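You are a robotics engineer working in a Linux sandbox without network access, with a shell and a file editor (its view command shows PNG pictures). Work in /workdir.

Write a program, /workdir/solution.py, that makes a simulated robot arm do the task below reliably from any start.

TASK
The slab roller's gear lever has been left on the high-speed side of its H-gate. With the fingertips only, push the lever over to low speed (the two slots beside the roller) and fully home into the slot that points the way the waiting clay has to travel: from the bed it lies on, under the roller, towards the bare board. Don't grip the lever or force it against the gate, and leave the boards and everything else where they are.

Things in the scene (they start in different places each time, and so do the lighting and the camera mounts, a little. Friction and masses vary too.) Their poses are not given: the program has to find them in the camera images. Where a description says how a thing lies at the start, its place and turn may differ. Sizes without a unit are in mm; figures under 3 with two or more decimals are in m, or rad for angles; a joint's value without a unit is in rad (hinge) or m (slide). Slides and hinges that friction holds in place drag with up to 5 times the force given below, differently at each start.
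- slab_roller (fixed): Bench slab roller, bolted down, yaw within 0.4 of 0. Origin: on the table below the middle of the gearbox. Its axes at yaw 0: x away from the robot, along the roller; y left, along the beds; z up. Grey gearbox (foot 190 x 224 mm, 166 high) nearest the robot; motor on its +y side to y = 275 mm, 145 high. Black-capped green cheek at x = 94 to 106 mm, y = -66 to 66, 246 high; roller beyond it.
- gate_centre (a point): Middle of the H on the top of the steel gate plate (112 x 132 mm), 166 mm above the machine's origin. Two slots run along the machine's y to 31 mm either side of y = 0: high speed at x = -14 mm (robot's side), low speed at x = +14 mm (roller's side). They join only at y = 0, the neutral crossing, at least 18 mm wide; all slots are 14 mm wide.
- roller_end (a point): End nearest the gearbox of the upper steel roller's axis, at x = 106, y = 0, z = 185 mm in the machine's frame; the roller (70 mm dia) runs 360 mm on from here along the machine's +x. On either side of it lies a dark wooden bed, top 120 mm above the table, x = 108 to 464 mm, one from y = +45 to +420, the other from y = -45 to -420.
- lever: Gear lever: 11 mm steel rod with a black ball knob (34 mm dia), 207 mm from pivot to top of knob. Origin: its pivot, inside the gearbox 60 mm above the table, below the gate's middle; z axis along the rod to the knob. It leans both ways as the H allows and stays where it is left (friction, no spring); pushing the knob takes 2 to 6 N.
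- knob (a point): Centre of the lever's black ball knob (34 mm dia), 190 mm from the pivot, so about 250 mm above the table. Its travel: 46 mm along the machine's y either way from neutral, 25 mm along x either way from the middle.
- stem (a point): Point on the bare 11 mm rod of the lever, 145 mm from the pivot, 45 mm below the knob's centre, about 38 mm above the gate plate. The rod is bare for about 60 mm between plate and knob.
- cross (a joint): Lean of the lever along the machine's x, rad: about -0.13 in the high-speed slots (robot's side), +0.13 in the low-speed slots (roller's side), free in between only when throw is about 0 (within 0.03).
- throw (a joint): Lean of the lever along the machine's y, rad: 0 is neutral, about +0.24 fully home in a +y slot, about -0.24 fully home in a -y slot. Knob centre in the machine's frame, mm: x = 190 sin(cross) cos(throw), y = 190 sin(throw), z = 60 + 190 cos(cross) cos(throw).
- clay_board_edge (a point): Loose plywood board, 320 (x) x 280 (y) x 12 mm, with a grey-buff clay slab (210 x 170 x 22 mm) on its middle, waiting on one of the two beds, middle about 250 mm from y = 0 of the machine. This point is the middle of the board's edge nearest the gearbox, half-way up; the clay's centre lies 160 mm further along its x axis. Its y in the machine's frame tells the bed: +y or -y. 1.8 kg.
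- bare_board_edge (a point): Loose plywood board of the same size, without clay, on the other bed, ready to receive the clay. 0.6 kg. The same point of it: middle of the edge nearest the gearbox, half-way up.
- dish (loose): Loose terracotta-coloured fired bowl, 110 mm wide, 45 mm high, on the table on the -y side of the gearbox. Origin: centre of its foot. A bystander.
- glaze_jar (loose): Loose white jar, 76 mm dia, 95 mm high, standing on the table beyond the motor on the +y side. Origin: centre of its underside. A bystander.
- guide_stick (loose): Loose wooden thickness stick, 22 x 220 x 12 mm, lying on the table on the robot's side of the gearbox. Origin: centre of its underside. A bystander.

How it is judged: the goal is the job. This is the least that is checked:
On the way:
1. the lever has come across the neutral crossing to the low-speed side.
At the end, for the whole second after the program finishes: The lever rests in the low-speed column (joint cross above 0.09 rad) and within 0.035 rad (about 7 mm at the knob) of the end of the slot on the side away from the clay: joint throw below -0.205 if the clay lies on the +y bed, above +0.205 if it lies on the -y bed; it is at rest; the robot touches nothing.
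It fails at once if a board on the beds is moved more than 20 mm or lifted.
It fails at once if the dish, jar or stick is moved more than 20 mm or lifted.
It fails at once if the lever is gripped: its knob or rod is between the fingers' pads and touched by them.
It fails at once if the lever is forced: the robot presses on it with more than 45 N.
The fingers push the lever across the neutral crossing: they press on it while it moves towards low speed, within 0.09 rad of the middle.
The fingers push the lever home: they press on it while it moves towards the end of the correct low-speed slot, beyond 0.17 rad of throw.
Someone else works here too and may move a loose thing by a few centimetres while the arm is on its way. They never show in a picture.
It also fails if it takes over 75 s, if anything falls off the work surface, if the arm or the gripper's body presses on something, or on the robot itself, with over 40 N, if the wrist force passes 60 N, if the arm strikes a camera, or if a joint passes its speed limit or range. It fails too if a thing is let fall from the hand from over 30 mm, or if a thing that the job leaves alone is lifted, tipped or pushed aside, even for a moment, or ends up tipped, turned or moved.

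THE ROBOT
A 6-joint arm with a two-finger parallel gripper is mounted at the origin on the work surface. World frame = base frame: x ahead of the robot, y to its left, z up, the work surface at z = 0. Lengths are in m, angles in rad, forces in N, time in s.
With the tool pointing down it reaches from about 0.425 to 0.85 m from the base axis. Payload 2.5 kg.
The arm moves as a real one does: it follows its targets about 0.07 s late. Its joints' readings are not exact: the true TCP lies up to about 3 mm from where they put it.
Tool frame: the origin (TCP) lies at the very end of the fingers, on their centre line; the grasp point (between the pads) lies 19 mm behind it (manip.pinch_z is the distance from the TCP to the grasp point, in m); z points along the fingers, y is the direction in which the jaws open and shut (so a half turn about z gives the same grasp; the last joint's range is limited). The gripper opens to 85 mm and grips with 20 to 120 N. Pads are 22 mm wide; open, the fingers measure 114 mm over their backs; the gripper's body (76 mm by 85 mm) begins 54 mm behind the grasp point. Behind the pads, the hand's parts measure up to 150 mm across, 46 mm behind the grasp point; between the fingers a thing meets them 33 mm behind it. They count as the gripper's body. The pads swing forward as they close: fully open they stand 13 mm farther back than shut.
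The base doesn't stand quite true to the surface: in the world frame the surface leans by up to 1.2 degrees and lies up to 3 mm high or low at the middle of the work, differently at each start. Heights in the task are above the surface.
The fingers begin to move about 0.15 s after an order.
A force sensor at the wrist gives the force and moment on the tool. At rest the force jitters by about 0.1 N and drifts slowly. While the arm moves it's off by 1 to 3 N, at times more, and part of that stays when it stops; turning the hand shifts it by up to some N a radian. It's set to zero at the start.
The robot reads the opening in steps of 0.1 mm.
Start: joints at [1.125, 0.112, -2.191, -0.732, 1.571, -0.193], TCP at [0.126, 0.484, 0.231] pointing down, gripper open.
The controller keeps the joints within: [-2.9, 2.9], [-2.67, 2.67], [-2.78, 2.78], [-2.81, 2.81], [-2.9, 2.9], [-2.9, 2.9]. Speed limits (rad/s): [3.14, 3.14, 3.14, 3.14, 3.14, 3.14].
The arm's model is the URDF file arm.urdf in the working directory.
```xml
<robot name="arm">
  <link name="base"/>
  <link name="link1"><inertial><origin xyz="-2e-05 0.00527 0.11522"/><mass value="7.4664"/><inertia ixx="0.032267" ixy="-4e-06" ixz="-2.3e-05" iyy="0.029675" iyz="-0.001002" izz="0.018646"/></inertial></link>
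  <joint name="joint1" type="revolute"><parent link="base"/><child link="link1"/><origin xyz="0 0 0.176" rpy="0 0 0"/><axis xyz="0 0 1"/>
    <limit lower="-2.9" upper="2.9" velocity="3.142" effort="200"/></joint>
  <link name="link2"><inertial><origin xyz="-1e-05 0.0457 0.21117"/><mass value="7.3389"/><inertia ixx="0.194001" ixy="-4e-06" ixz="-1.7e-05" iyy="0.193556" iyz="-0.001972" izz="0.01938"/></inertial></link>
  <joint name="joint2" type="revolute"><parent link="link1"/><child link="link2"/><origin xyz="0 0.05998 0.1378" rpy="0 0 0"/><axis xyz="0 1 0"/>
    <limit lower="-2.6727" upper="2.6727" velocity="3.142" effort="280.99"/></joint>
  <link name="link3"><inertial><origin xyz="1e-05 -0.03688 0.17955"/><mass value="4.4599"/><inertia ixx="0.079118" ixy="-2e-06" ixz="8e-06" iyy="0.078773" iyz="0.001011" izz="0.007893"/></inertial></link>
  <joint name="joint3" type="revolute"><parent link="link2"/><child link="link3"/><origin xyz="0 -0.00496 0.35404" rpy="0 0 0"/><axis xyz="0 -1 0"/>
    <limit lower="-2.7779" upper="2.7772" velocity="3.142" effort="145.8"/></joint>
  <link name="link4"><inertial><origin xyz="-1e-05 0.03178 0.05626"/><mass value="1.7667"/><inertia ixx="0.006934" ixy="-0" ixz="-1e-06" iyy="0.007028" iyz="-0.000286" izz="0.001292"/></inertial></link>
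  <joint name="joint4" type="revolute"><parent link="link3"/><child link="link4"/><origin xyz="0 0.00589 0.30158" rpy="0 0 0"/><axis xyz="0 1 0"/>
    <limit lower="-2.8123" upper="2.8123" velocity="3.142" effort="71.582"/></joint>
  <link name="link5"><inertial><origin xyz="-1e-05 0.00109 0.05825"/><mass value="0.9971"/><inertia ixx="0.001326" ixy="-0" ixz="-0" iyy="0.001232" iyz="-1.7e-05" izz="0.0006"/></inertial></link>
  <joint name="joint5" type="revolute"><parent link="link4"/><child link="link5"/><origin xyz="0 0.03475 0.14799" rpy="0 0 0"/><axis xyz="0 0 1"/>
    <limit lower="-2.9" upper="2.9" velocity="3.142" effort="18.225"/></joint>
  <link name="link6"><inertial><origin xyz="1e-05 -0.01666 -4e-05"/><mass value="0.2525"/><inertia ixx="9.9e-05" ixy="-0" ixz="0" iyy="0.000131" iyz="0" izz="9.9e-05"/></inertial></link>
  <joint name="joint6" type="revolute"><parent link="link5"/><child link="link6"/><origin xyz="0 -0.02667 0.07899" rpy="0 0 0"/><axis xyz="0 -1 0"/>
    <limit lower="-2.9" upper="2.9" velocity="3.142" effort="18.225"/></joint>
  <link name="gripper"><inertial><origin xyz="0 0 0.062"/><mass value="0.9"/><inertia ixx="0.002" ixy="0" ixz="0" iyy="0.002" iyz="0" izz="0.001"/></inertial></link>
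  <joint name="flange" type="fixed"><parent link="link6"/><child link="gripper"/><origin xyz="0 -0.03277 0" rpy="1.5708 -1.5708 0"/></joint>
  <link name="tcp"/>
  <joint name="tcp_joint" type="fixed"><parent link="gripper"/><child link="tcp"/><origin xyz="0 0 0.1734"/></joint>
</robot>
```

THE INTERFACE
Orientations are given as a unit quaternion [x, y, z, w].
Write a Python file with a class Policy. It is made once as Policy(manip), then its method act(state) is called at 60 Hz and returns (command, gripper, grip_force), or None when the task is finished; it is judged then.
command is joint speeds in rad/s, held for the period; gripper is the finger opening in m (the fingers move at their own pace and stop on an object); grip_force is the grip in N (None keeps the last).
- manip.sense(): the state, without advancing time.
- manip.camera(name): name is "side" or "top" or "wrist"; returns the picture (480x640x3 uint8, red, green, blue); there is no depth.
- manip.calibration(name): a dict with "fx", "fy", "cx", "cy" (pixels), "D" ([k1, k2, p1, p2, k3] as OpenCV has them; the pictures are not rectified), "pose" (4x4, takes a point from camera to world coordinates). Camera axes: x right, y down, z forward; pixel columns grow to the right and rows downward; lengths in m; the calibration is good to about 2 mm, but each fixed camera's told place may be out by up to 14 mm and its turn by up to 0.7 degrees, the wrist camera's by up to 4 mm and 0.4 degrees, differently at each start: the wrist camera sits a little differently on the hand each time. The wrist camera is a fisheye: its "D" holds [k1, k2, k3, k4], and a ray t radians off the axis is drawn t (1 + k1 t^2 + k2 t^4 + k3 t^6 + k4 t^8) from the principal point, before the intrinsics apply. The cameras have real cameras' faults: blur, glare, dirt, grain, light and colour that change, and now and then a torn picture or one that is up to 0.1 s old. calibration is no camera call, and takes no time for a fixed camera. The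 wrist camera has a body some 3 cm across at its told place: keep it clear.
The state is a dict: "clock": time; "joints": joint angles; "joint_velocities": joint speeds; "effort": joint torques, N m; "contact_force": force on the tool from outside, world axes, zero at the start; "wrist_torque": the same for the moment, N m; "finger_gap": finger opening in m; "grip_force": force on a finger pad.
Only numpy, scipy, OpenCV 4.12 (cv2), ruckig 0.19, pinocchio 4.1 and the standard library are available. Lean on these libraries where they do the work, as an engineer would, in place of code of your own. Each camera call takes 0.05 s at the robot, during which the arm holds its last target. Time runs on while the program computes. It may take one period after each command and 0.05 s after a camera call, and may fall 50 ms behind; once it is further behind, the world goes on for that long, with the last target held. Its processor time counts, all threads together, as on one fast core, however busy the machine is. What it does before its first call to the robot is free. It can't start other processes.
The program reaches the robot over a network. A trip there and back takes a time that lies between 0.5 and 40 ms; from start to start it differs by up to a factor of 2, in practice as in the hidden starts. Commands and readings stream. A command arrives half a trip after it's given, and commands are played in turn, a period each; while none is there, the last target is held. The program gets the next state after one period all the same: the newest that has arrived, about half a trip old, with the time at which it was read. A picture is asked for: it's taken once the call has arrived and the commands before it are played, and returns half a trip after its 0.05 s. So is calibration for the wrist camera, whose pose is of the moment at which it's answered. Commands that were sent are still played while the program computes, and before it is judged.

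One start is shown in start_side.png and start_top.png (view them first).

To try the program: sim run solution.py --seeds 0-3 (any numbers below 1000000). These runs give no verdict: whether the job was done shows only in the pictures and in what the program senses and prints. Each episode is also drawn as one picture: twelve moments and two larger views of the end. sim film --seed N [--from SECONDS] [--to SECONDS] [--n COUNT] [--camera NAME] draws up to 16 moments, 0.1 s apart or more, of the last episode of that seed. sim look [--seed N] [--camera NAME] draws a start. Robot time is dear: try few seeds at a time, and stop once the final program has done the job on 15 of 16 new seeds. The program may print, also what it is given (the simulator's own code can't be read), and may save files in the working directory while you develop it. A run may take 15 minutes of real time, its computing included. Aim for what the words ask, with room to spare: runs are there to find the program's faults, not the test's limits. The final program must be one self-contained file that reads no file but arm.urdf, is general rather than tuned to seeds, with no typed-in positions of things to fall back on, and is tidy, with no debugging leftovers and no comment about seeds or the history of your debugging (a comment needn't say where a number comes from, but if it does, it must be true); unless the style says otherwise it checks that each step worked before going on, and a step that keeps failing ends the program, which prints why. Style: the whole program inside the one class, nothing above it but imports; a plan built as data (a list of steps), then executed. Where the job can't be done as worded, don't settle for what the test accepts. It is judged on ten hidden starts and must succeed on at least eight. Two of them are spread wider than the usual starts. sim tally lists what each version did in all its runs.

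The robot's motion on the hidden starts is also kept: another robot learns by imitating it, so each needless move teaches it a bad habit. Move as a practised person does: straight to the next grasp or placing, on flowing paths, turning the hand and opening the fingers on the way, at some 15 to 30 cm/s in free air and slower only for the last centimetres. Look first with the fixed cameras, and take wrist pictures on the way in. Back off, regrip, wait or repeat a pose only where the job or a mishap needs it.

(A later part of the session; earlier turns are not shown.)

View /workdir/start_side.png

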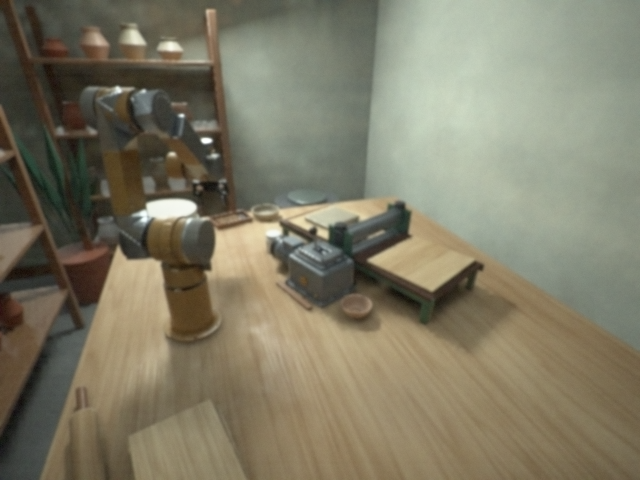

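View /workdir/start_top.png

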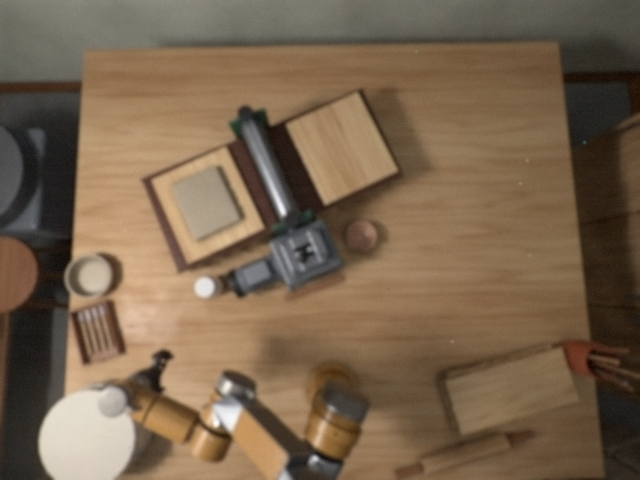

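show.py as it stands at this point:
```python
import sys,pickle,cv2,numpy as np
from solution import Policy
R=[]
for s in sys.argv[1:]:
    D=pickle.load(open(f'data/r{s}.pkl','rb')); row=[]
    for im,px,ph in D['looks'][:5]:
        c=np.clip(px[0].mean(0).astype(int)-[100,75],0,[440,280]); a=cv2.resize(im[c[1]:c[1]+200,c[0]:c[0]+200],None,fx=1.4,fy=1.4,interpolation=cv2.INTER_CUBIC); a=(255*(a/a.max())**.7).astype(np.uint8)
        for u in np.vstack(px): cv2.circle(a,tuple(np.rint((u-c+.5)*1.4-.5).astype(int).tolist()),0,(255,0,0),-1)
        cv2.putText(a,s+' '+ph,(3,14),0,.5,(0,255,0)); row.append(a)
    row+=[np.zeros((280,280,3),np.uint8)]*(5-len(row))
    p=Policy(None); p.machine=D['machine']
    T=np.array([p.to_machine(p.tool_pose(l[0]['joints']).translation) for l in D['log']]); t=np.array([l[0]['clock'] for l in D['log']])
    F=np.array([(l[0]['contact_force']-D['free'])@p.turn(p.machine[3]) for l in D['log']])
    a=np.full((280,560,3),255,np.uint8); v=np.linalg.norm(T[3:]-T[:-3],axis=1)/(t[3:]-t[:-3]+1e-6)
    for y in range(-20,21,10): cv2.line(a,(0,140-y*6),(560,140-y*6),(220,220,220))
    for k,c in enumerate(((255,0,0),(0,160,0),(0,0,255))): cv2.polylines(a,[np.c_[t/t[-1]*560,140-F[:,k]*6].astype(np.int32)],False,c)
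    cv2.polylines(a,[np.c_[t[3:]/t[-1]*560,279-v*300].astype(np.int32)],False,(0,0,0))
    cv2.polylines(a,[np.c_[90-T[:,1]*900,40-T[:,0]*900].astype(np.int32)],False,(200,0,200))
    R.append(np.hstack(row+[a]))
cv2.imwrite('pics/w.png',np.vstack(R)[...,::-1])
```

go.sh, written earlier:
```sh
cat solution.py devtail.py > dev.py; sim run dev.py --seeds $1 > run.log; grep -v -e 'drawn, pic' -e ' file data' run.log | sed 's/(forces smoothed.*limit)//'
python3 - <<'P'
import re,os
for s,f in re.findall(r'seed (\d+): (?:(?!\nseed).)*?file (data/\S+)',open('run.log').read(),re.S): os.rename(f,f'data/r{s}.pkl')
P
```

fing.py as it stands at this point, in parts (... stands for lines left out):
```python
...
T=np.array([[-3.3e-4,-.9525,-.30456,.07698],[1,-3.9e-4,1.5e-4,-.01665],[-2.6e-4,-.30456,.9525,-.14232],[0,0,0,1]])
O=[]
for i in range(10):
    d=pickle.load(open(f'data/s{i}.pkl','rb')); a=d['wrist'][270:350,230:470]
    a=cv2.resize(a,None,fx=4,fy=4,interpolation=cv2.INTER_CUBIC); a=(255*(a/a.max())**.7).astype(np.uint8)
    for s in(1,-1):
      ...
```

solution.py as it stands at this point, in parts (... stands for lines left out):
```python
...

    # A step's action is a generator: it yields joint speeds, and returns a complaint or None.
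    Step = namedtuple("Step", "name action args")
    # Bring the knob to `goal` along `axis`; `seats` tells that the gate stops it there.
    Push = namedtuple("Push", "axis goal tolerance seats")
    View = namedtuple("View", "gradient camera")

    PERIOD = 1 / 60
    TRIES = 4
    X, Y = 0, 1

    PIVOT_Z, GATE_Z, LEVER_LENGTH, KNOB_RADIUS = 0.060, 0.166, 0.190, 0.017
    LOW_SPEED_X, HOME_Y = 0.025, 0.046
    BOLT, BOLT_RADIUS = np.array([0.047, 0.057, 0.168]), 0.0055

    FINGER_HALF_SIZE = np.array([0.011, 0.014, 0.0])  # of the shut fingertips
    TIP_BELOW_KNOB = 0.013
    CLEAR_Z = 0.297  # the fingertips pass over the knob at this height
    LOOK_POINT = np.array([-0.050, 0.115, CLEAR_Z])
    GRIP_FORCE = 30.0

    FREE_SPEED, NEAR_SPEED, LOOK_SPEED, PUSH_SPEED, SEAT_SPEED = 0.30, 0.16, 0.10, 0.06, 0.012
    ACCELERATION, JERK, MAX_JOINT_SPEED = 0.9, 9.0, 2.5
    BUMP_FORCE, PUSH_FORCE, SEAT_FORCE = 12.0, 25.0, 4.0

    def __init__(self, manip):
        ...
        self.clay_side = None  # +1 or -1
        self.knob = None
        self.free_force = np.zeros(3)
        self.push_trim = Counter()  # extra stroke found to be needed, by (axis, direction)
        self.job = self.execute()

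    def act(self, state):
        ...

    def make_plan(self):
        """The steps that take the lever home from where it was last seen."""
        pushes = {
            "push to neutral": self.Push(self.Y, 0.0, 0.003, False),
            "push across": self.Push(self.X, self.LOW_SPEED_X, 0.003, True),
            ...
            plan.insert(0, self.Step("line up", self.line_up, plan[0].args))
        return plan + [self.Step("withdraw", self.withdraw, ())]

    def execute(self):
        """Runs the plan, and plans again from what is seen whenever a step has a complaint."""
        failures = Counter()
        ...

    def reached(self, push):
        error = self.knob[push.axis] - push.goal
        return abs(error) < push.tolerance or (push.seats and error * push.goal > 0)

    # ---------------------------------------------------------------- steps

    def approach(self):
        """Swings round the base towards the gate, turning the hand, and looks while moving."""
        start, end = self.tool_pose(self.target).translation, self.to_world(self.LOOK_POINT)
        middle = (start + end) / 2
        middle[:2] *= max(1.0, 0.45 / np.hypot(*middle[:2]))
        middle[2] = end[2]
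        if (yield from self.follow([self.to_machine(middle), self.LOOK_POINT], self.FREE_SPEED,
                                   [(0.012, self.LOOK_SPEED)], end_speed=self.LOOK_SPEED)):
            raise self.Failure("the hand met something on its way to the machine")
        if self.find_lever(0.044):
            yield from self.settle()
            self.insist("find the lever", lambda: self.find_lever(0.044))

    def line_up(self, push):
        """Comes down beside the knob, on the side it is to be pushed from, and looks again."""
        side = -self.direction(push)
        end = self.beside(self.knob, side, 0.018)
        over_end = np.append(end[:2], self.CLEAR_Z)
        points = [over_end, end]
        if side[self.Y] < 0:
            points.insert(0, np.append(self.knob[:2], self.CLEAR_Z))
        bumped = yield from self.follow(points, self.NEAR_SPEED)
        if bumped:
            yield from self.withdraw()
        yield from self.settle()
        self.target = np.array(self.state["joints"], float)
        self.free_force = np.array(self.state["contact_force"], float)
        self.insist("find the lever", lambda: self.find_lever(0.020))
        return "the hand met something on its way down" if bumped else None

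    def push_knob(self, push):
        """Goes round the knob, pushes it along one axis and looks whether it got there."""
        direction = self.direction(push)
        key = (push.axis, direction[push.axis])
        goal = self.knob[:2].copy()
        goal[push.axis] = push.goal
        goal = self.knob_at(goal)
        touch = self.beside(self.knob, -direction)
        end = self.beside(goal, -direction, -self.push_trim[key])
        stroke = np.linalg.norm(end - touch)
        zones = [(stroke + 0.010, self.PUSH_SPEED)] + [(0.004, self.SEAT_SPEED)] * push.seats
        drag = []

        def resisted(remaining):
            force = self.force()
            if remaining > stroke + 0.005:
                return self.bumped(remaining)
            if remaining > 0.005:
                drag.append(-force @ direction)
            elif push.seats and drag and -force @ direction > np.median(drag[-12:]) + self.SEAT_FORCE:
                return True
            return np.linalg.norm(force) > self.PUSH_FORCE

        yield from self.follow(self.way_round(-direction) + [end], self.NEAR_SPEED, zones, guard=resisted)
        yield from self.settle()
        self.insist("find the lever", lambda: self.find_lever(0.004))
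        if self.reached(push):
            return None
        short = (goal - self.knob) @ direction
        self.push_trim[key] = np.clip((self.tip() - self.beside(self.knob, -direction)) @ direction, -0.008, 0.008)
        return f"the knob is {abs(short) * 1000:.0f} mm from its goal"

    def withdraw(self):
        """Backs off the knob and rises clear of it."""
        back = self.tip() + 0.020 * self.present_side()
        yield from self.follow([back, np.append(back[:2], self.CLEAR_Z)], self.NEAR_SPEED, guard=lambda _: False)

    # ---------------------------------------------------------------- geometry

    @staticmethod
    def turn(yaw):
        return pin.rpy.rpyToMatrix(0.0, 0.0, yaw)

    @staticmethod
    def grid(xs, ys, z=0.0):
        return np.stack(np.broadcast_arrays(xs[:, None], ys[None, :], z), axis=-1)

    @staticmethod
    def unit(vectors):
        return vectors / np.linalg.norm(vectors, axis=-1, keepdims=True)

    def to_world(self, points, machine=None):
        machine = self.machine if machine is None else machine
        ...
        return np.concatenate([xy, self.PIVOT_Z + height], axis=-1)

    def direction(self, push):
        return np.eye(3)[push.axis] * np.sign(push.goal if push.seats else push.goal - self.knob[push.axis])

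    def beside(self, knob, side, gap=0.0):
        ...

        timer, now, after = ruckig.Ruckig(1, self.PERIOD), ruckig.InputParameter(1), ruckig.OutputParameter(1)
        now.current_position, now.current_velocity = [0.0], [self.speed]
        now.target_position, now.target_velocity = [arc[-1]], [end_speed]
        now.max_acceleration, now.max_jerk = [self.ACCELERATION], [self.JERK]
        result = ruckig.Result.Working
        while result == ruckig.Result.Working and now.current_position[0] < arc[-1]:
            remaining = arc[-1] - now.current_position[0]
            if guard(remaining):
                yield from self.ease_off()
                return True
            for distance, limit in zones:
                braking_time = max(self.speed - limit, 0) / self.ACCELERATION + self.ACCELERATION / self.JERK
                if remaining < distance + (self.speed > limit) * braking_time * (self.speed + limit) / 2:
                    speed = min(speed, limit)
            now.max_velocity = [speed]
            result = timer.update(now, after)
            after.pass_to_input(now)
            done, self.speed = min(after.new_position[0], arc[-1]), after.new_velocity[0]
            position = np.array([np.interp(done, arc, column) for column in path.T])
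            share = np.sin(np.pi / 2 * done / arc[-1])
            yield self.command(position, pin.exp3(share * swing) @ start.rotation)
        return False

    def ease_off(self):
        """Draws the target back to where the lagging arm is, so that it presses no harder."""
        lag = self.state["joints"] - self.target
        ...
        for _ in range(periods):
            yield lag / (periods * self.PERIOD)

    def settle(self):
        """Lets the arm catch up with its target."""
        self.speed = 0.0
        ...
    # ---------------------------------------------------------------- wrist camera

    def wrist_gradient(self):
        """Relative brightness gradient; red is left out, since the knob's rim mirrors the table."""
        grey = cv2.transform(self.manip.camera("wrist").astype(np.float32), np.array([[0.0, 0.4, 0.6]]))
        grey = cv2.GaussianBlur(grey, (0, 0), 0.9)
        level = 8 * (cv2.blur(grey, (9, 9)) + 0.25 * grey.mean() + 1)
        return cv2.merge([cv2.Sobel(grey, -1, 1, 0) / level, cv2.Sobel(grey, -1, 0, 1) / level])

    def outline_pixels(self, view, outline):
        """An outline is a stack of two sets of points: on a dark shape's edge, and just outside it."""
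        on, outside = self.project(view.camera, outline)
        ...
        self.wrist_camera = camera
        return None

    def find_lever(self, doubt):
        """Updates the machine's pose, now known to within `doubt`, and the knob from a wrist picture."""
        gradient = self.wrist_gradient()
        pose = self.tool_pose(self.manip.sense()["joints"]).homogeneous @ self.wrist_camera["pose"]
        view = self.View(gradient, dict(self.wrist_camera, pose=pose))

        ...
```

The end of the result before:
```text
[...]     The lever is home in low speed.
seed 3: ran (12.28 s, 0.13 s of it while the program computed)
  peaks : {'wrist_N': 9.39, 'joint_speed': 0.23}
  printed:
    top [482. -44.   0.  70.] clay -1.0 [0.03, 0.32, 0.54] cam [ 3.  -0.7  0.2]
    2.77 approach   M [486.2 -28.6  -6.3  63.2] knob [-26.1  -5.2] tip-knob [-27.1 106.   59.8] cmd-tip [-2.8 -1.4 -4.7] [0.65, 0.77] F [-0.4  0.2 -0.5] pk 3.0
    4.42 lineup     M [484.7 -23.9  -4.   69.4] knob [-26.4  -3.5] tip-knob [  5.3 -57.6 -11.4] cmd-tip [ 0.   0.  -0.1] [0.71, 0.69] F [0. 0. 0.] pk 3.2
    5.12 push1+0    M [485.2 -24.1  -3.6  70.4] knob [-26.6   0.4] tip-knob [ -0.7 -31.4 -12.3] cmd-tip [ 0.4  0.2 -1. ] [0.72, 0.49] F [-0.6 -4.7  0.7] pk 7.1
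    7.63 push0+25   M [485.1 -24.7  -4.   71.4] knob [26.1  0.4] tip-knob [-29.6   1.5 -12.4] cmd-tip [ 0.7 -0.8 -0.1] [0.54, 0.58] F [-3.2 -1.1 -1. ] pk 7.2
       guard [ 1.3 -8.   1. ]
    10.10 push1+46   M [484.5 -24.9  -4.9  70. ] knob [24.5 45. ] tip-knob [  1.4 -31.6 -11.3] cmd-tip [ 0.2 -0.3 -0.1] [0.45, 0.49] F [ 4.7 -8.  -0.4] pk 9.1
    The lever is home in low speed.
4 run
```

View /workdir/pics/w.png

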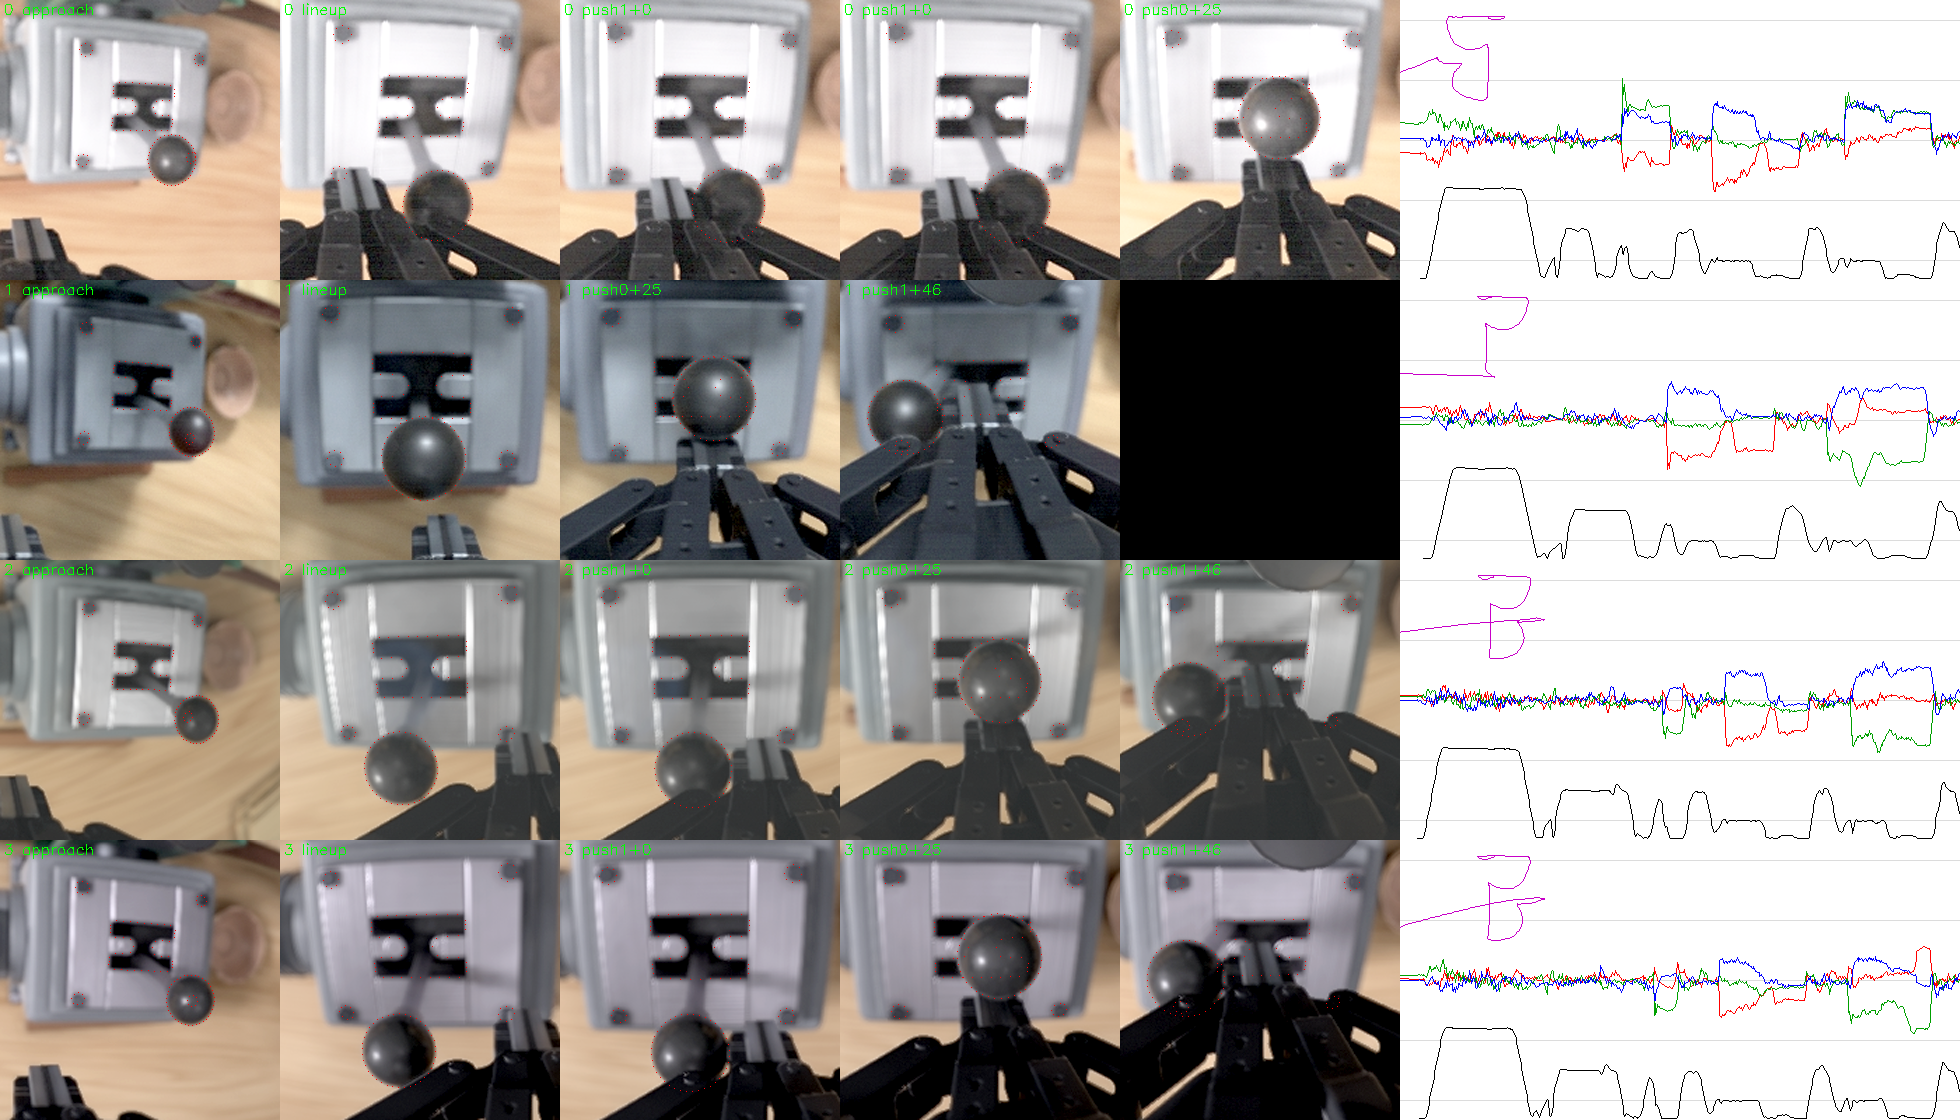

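```bash
cd /workdir; python3 - <<'E'
s=open('solution.py').read()
def rep(a,b):
    global s
    assert s.count(a)==1,a; s=s.replace(a,b)
def between(a,b,new):
    global s
    i=s.index(a); j=s.index(b,i); s=s[:i]+new+s[j:]
between('        """Relative brightness gradient','    def outline_pixels','''        """Takes a wrist picture and returns the gradient of its log brightness."""
        grey = cv2.cvtColor(self.manip.camera("wrist"), cv2.COLOR_RGB2GRAY).astype(np.float32)
        log = np.log(cv2.GaussianBlur(grey, (0, 0), 0.9) + 0.25 * grey.mean() + 1)
        return cv2.merge([cv2.Sobel(log, -1, 1, 0, scale=1 / 8), cv2.Sobel(log, -1, 0, 1, scale=1 / 8)])

''')
between('        now.target_position, now','    def ease_off','''        now.max_acceleration, now.max_jerk = [self.ACCELERATION], [self.JERK]
        for distance, next_speed in [*zones, (0.0, end_speed)]:
            now.target_position, now.target_velocity = [arc[-1] - distance], [next_speed]
            now.max_velocity, speed = [speed], next_speed
            moving = distance == 0 or arc[-1] - distance > 0.008  # else no room to get up to speed
            while moving:
                if guard(arc[-1] - now.current_position[0]):
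                    yield from self.ease_off()
                    return True
                moving = timer.update(now, after) == ruckig.Result.Working
                after.pass_to_input(now)
                done, self.speed = min(after.new_position[0], arc[-1]), after.new_velocity[0]
                position = np.array([np.interp(done, arc, column) for column in path.T])
                share = np.sin(np.pi / 2 * done / arc[-1])
                yield self.command(position, pin.exp3(share * swing) @ start.rotation)
        return False

''')
between('    def approach','    # ---------------------------------------------------------------- geometry','''    def approach(self):
        """Swings round the base towards the gate, turning the hand, and looks on the way in."""
        start, end = self.tool_pose(self.target).translation, self.to_world(self.LOOK_POINT)
        middle = (start + end) / 2
        middle[:2] *= max(1.0, 0.45 / np.hypot(*middle[:2]))
        middle[2] = end[2]
        points, zones = [self.to_machine(middle), self.LOOK_POINT], [(0.008, self.LOOK_SPEED)]
        if (yield from self.follow(points, self.FREE_SPEED, zones, end_speed=self.LOOK_SPEED)):
            raise self.Failure("the hand met something on its way to the machine")
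        self.look(doubt=0.044)
        self.anchor_target()

    def line_up(self, push):
        """Comes down beside the knob, on the side it is to be pushed from, and looks again."""
        side = -self.direction(push)
        end = self.beside(self.knob, side, 0.018)
        points = [np.append(end[:2], self.CLEAR_Z), end]
        if self.present_side() @ side < 0:
            points.insert(0, np.append(self.knob[:2], self.CLEAR_Z))
        bumped = yield from self.follow(points, self.NEAR_SPEED)
        if bumped:
            yield from self.withdraw()
        yield from self.settle()
        self.look(doubt=0.020)
        self.anchor_target()
        self.free_force = np.array(self.manip.sense()["contact_force"])
        if bumped:
            return "the hand met something on its way down"
        if push.axis == self.X and abs(self.knob[self.Y]) > self.NEUTRAL_PLAY:
            return "seen from close by, the lever is not in neutral"
        return None

    def push_knob(self, push):
        """Goes round the knob, pushes it along one axis and looks whether it got there."""
        direction = self.direction(push)
        key = (push.axis, direction[push.axis])
        stroke = max(abs(push.goal - self.knob[push.axis]) + self.give[key], 0.001)
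        zones = [(stroke + 0.008, self.PUSH_SPEED)]
        if push.to_stop:
            stroke += self.OVERTRAVEL
            zones = [(stroke + 0.008, self.PUSH_SPEED), (2 * self.OVERTRAVEL, self.SEAT_SPEED)]

        # The fingers rise and fall with the spot they touch, so as not to rub on the ball.
        touch, half, end = (
            self.beside(self.knob_at((self.knob + travel * direction)[:2]), -direction)
            + [0, 0, self.KNOB_RADIUS * (travel - stroke / 2) / self.LEVER_LENGTH]
            for travel in (0, stroke / 2, stroke))
        lead_in = self.way_round(-direction)
        points = [*lead_in, touch, half, end] if lead_in else [end]
        drag = []

        def resisted(remaining):
            force = self.force()
            if remaining > stroke + 0.005:
                return self.bumped(remaining) and force @ self.present_side() > leaning
            if remaining > 2 * self.OVERTRAVEL:
                drag.append(-force @ direction)
            elif push.to_stop and len(drag) > 24 and -force @ direction > np.median(drag[-12:]) + self.SEAT_FORCE:
                return True
            return np.linalg.norm(force) > self.PUSH_FORCE

        leaning = self.force() @ self.present_side() + self.SEAT_FORCE
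        yield from self.follow(points, self.NEAR_SPEED, zones, guard=resisted)
        return (yield from self.check(push))

    def check(self, push):
        """Looks whether the knob is at its goal; a miss has to show in two pictures."""
        yield from self.settle()
        for _ in range(2):
            self.look(doubt=0.004)
            if self.reached(push):
                return None
        return f"the knob is {abs(push.goal - self.knob[push.axis]) * 1000:.0f} mm from its goal"

    def withdraw(self):
        """Backs off the knob and rises clear of it."""
        back = self.tip() + 0.016 * self.present_side()
        above = np.append(back[:2], max(back[2], self.CLEAR_Z))
        yield from self.follow([back, above], self.NEAR_SPEED, guard=lambda _: False)

''')
rep('''                return self.bumped(remaining) and force @ self.present_side() > leaning
''','''                return np.linalg.norm(force) > leaning + self.BUMP_FORCE
''')
rep('''        leaning = self.force() @ self.present_side() + self.SEAT_FORCE
''','')
rep('''        drag = []
''','''        leaning, drag = np.linalg.norm(self.force()), []
''')
between('        pushes = {','    def execute','''        neutral = self.Push(self.Y, 0.0, 0.003, False)
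        across = self.Push(self.X, self.LOW_SPEED_X, 0.003, False)
        home = self.Push(self.Y, -self.clay_side * self.HOME_Y, 0.004, True)
        plan = [
            self.Step("push to neutral", self.push_knob, (neutral,)),
            self.Step("push across", self.push_knob, (across,)),
            self.Step("push home", self.push_knob, (home,)),
            self.Step("withdraw", self.withdraw, ()),
            self.Step("check that it stayed home", self.check, (home,)),
        ]
        in_low_slot = self.knob[self.X] > 0 and abs(self.knob[self.Y]) > self.HOME_Y / 2
        if in_low_slot or self.reached(across):
            del plan[:2]
        elif self.reached(neutral):
            del plan[0]
        if self.tip()[2] > self.knob[2]:
            plan.insert(0, self.Step("line up", self.line_up, plan[0].args))
        return plan

''')
rep('(push.seats and error * push.goal > 0)','error * push.goal > 0')
rep('np.sign(push.goal if push.seats else push.goal - self.knob[push.axis])','np.copysign(1.0, push.goal - self.knob[push.axis])')
rep('`seats` tells that the gate stops it there.','if `to_stop`, go on until the slot\'s end is felt.')
rep('tolerance seats','tolerance to_stop')
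rep('''        self.push_trim = Counter()  # extra stroke found to be needed, by (axis, direction)
''','')
rep('''        key = (push.axis, direction[push.axis])
        stroke = max(abs(push.goal - self.knob[push.axis]) + self.give[key], 0.001)
''','''        lead_in = self.way_round(-direction)
        give = self.GIVE if lead_in else max((self.tip() - self.beside(self.knob, -direction)) @ direction, 0)
        stroke = abs(push.goal - self.knob[push.axis]) + give
''')
rep('''        lead_in = self.way_round(-direction)
        points''','''        points''')
rep('''    LOW_SPEED_X, HOME_Y = 0.025, 0.046
''','''    LOW_SPEED_X, HOME_Y, NEUTRAL_PLAY = 0.025, 0.046, 0.0045  # at the knob
''')
rep('''    TIP_BELOW_KNOB = 0.013
''','''    TIP_BELOW_KNOB = 0.013
    GIVE = 0.001  # of the arm, under the lever's drag
    OVERTRAVEL = 0.004  # how far past the slot's end the target may go in feeling for it
''')
rep('[0.011, 0.014, 0.0]','[0.012, 0.014, 0.0]')
rep('0.10, 0.06, 0.012','0.10, 0.07, 0.025')
rep('12.0, 25.0, 4.0','12.0, 32.0, 3.0')
rep('TRIES = 4','TRIES = 5')
rep('''    def settle(self):''','''    def anchor_target(self):
        """Takes the target to be where the unloaded arm is seen to be heading."""
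        state = self.manip.sense()
        self.target = state["joints"] + self.ARM_LAG * state["joint_velocities"]

    def settle(self):''')
rep('    PERIOD = 1 / 60\n','    PERIOD, ARM_LAG = 1 / 60, 0.07\n')
rep('''    def find_lever(self, doubt):''','''    def look(self, doubt):
        self.insist("find the lever", lambda: self.find_lever(doubt))

    def find_lever(self, doubt):''')
rep('''        gradient = self.wrist_gradient()
        pose = self.tool_pose(self.manip.sense()["joints"]).homogeneous''','''        before = self.manip.sense()["joints"]
        gradient = self.wrist_gradient()
        pose = self.tool_pose((before + self.manip.sense()["joints"]) / 2).homogeneous''')
open('solution.py','w').write(s)
E
cat > off3.py <<'E'
import pickle,numpy as np
from solution import Policy
class M:
    def camera(s,n): return s.d[n]
    def calibration(s,n): return s.d[n+'_cal']
for i in range(14):
    m=M(); m.d=pickle.load(open(f'data/s{i}.pkl','rb')); p=Policy(m); p.find_machine()
    log=np.log(m.d['side'].astype(np.float32)+6); im=np.dstack([log.mean(2),log[...,0]-log[...,2]])
    print(i,[round(float(p.clay_evidence(im,m.d['side_cal'],k*p.clay_side)),2) for k in (1,-1)],end='; ')
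E
python3 off3.py; echo; bash go.sh 4-9; python3 show.py 4 5 6 7 8 9
```

View /workdir/pics/w.png

```text
0 [0.24, 0.02]; 1 [0.27, 0.0]; 2 [0.3, -0.02]; 3 [0.23, -0.0]; 4 [0.26, 0.01]; 5 [0.06, 0.06]; 6 [0.18, 0.01]; 7 [0.24, 0.02]; 8 [0.15, -0.0]; 9 [0.17, 0.0]; 10 [0.29, -0.01]; 11 [0.1, -0.01]; 12 [0.33, 0.05]; 13 [0.3, 0.02]; 
seed 4: ran (9.35 s, 0.13 s of it while the program computed)
  peaks : {'wrist_N': 19.23, 'joint_speed': 0.29}
  printed:
    top [ 488.   16.    0. -350.] clay -1.0 [0.03, 0.37, 0.57] cam [-1.2  0.9 -1.4]
    2.37 approach   M [ 497.9   11.5   -2.4 -328.4] knob [-23.2  -1.1] tip-knob [-35.7 118.9  52.2] cmd-tip [ 0.6 -0.7 -1.3] [0.65, 0.79] F [ 0.3  2.5 -0.2] pk 3.8
    3.67 lineup     M [ 497.4   12.4   -2.  -329.2] knob [-23.6  -0.3] tip-knob [-47.8   0.5 -12.5] cmd-tip [ 2.  -2.1 -0.9] [0.64, 0.66] F [0.  2.8 0. ] pk 5.2
    5.02 push0+25   M [ 497.5   11.8   -0.7 -326. ] knob [23.9 -0.1] tip-knob [-26.9   0.9 -13.8] cmd-tip [-0.4 -0.7  1.4] [0.48, 0.44] F [-2.6 -0.8  1.7] pk 9.6
    7.03 push1+46   M [ 497.5   12.6   -1.8 -331. ] knob [24.9 45.6] tip-knob [  0.7 -30.3 -11.3] cmd-tip [-1.4  4.1  0.4] [0.42, 0.51] F [  5.7 -11.3   0.9] pk 20.3
    7.95 withdraw   M [ 497.4   12.5   -0.7 -327.9] knob [25.7 46.1] tip-knob [ -2.  -41.6  52. ] cmd-tip [ 0.3 -1.   1.4] [0.68, 0.77] F [-0.4  0.6 -0.5] pk 12.7
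    The lever is home in low speed.
seed 5: ran (11.66 s, 0.15 s of it while the program computed)
  peaks : {'wrist_N': 25.17, 'joint_speed': 0.41}
  printed:
    top [ 434.  160.    0. -190.] clay 1.0 [0.23, 0.01, 0.6] cam [-2.2 -0.5 -0.9]
    1.92 approach   M [ 436.9  151.6   -3.2 -167.2] knob [-23.2 -26.7] tip-knob [-29.  151.5  54.9] cmd-tip [ 0.6 -0.9 -1.4] [0.7, 0.69] F [ 2.5 -0.4  0.2] pk 3.6
    3.84 lineup     M [ 437.3  152.7   -2.  -171.4] knob [-23.1 -24.7] tip-knob [ -1.6 -50.1 -13.5] cmd-tip [ 1.5 -2.3 -1. ] [0.73, 0.67] F [ 1.9 -1.  -0.3] pk 4.0
    4.87 push1+0    M [ 437.4  152.7   -1.  -170.2] knob [-23.6   0. ] tip-knob [  1.3 -30.4 -12.8] cmd-tip [-1.   0.4  0.1] [0.72, 0.52] F [-3.1 -5.2  3.6] pk 11.0
    6.65 push0+25   M [ 437.7  152.4   -0.6 -168. ] knob [24.9  0.3] tip-knob [-27.9   0.8 -12.3] cmd-tip [-0.3 -0.8  1. ] [0.55, 0.52] F [-3.9 -0.   2.7] pk 11.2
       guard [10.9 21.9 -7.5]
    8.33 push1-46   M [ 438.5  149.7    0.2 -162.5] knob [ 24.1 -37.6] tip-knob [ -1.3  38.3 -13.2] cmd-tip [0.3 0.8 0.5] [0.58, 0.48] F [ 1.   0.2 -0.4] pk 28.6
    8.33 push1-46   M [ 438.1  151.8    0.5 -159.7] knob [ 24.5 -37. ] tip-knob [ -0.9  36.1 -13.5] cmd-tip [0.2 0.4 0.5] [0.6, 0.5] F [ 1.   0.2 -0.4] pk 0.0
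    push home: the knob is 9 mm from its goal
    9.30 push1-46   M [ 438.6  152.1    1.7 -164.7] knob [ 25.2 -44.4] tip-knob [ -1.   27.7 -15.3] cmd-tip [-0.  -3.6  0.1] [0.6, 0.4] F [2.1 9.3 0.2] pk 10.9
    10.24 withdraw   M [ 438.1  153.1    1.  -164.6] knob [ 25.7 -46.8] tip-knob [-0.7 41.5 54.3] cmd-tip [-0.2  0.1  0.9] [0.73, 0.6] F [ 0.2  0.1 -0.4] pk 9.5
    The lever is home in low speed.
seed 6: ran (8.9 s, 0.14 s of it while the program computed)
  peaks : {'wrist_N': 8.03, 'joint_speed': 0.28}
  printed:
    top [470. 148.   0.  90.] clay 1.0 [0.42, 0.02, 0.56] cam [ 3.7 -0.8  0.2]
    1.96 approach   M [479.7 154.6   1.2  79.7] knob [-22.6  -2.9] tip-knob [-37.9 113.3  52.5] cmd-tip [-0.9 -1.7 -5.4] [0.68, 0.78] F [ 0.9 -2.3 -0.4] pk 3.8
    3.22 lineup     M [479.1 155.8   2.9  79.2] knob [-22.1  -2.2] tip-knob [-47.9   0.6 -13.2] cmd-tip [ 1.  -2.6 -1.5] [0.66, 0.66] F [ 1.5 -1.9  0.7] pk 4.1
    4.56 push0+25   M [479.5 155.3   3.   82.8] knob [26.9 -2.1] tip-knob [-30.1   1.1 -11.9] cmd-tip [-0.2 -0.7  1.1] [0.47, 0.55] F [-3.6 -0.6 -1.9] pk 8.2
    6.54 push1-46   M [480.4 155.1   5.4  84.1] knob [ 26.1 -45.6] tip-knob [  0.4  28.9 -14.3] cmd-tip [-0.4 -3.  -0.5] [0.51, 0.41] F [-1.7  7.4  2.9] pk 8.5
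    7.49 withdraw   M [479.6 156.2   4.6  84.5] knob [ 26.4 -47.2] tip-knob [ 0.4 42.2 55.6] cmd-tip [-0.1  0.1  0. ] [0.62, 0.7] F [ 0.1 -0.3  0. ] pk 8.2
    The lever is home in low speed.
seed 7: ran (10.72 s, 0.19 s of it while the program computed)
  peaks : {'wrist_N': 15.81, 'joint_speed': 0.32}
  printed:
    top [ 470.  100.    0. -200.] clay -1.0 [0.0, 0.35, 0.68] cam [ 3.2  1.6 -0. ]
    2.12 approach   M [ 469.3  100.8   -1.3 -210.6] knob [-25.  -6.] tip-knob [-23.8 121.1  53.8] cmd-tip [-1.5 -1.3 -3.7] [0.66, 0.8] F [ 0.5 -2.1 -0.4] pk 4.7
    3.92 lineup     M [ 468.5  103.3   -0.4 -208.8] knob [-25.2  -4.6] tip-knob [  2.7 -53.4 -12.3] cmd-tip [-1.3  0.8 -1.7] [0.66, 0.67] F [-0.6 -2.4  0.1] pk 3.6
    4.68 push1+0    M [ 468.9  102.8    0.1 -206.6] knob [-25.3   0.6] tip-knob [  0.3 -30.7 -13.1] cmd-tip [-0.8  0.5 -0.1] [0.69, 0.54] F [-2.3 -5.2  2.9] pk 9.5
    6.49 push0+25   M [ 469.1  101.7    0.1 -205.4] knob [26.5  0.3] tip-knob [-29.5   1.8 -11.7] cmd-tip [-0.3 -0.5  1. ] [0.53, 0.54] F [-4.1 -1.7  3. ] pk 11.0
       guard [-1.9 -9.7  7.1]
    8.39 push1+46   M [ 468.9  102.7    0.2 -209.3] knob [25.2 44.2] tip-knob [  3.  -30.9 -12.1] cmd-tip [-0.5 -0.4  0.2] [0.35, 0.52] F [-1.8 -7.5  4.9] pk 17.7
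    9.32 withdraw   M [ 469.   102.5    1.3 -207.1] knob [25.7 44.7] tip-knob [  1.4 -46.6  52.3] cmd-tip [ 0.4 -1.1  0.8] [0.69, 0.78] F [-0.1 -0.4 -0.2] pk 9.1
    The lever is home in low speed.
seed 8: ran (10.45 s, 0.12 s of it while the program computed)
  peaks : {'wrist_N': 10.66, 'joint_speed': 0.24}
  printed:
    top [434. 118.   0. 220.] clay 1.0 [0.36, -0.02, 0.76] cam [3.3 1.7 1.6]
    1.89 approach   M [434.2 125.2  -2.9 230.1] knob [-24.2 -10.1] tip-knob [-24.6 119.3  56.1] cmd-tip [-1.9 -0.7 -4.4] [0.7, 0.77] F [-0.8  3.1 -0.2] pk 3.8
    3.58 lineup     M [434.5 126.9  -2.2 231.6] knob [-24.7  -9.5] tip-knob [  0.7 -48.5 -13.6] cmd-tip [-1.  -2.7 -0. ] [0.7, 0.62] F [-0.7  2.6  0.5] pk 5.1
    4.35 push1+0    M [434.7 126.9  -1.6 232.2] knob [-24.5  -0.6] tip-knob [  0.1 -30.5 -12. ] cmd-tip [-0.5  1.2 -1.2] [0.72, 0.48] F [ 0.6 -5.1  2. ] pk 7.9
    6.13 push0+25   M [434.8 126.5  -1.9 233.3] knob [26.3 -0.5] tip-knob [-29.4   0.1 -10.9] cmd-tip [0.1 0.3 0.5] [0.52, 0.56] F [-3.  -1.6 -1.6] pk 8.4
    8.13 push1-46   M [435.8 126.6  -0.3 233.2] knob [ 24.7 -44.8] tip-knob [  1.7  28.6 -12.3] cmd-tip [-1.1 -3.6 -1.9] [0.51, 0.47] F [ 1.8 10.4  1.8] pk 10.8
    9.06 withdraw   M [434.8 126.7  -1.3 233.7] knob [ 25.3 -45.9] tip-knob [ 0.8 41.2 55.8] cmd-tip [ 0.2  0.5 -0.4] [0.7, 0.69] F [ 0.2  0.  -0.3] pk 10.7
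    The lever is home in low speed.
seed 9: ran (10.85 s, 0.12 s of it while the program computed)
  peaks : {'wrist_N': 14.15, 'joint_speed': 0.25}
  printed:
    top [470. -92.   0. 210.] clay 1.0 [0.23, 0.01, 0.61] cam [ 3.1 -1.6 -0.5]
    2.55 approach   M [465.1 -99.5  -1.2 230.3] knob [-23.2  16.9] tip-knob [-16.7 105.3  54.4] cmd-tip [-1.3 -0.  -4. ] [0.67, 0.72] F [-1.4 -0.7 -0.5] pk 2.9
    3.52 lineup     M [464.4 -98.5   0.  225.8] knob [-23.6  17.4] tip-knob [  2.5  50.3 -14.1] cmd-tip [-1.8 -3.   0. ] [0.68, 0.55] F [-1.7 -0.9  0.2] pk 2.9
    4.70 push1+0    M [465.  -98.3   2.2 224.5] knob [-23.4   2.2] tip-knob [ -0.6  28.6 -13.9] cmd-tip [-0.2 -0.9 -0.5] [0.69, 0.42] F [-3.3  5.3  3.8] pk 10.0
    6.48 push0+25   M [465.4 -98.7   1.1 225.6] knob [26.1  1.9] tip-knob [-30.   -0.2  -9.9] cmd-tip [0.7 1.1 0.2] [0.5, 0.54] F [-3.9 -2.9  0.9] pk 10.1
    8.52 push1-46   M [466.1 -99.1   3.1 225.7] knob [ 25.3 -44.9] tip-knob [  1.   27.8 -13.6] cmd-tip [-0.8 -2.3 -0.8] [0.55, 0.39] F [-3.3 10.9  8.6] pk 14.4
    9.45 withdraw   M [465.8 -98.6   1.9 226.6] knob [ 26.  -46.2] tip-knob [-1.  41.8 55.9] cmd-tip [ 0.6  0.4 -0.1] [0.67, 0.69] F [-0.3 -0.4 -0.6] pk 14.3
    The lever is home in low speed.
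6 run
```

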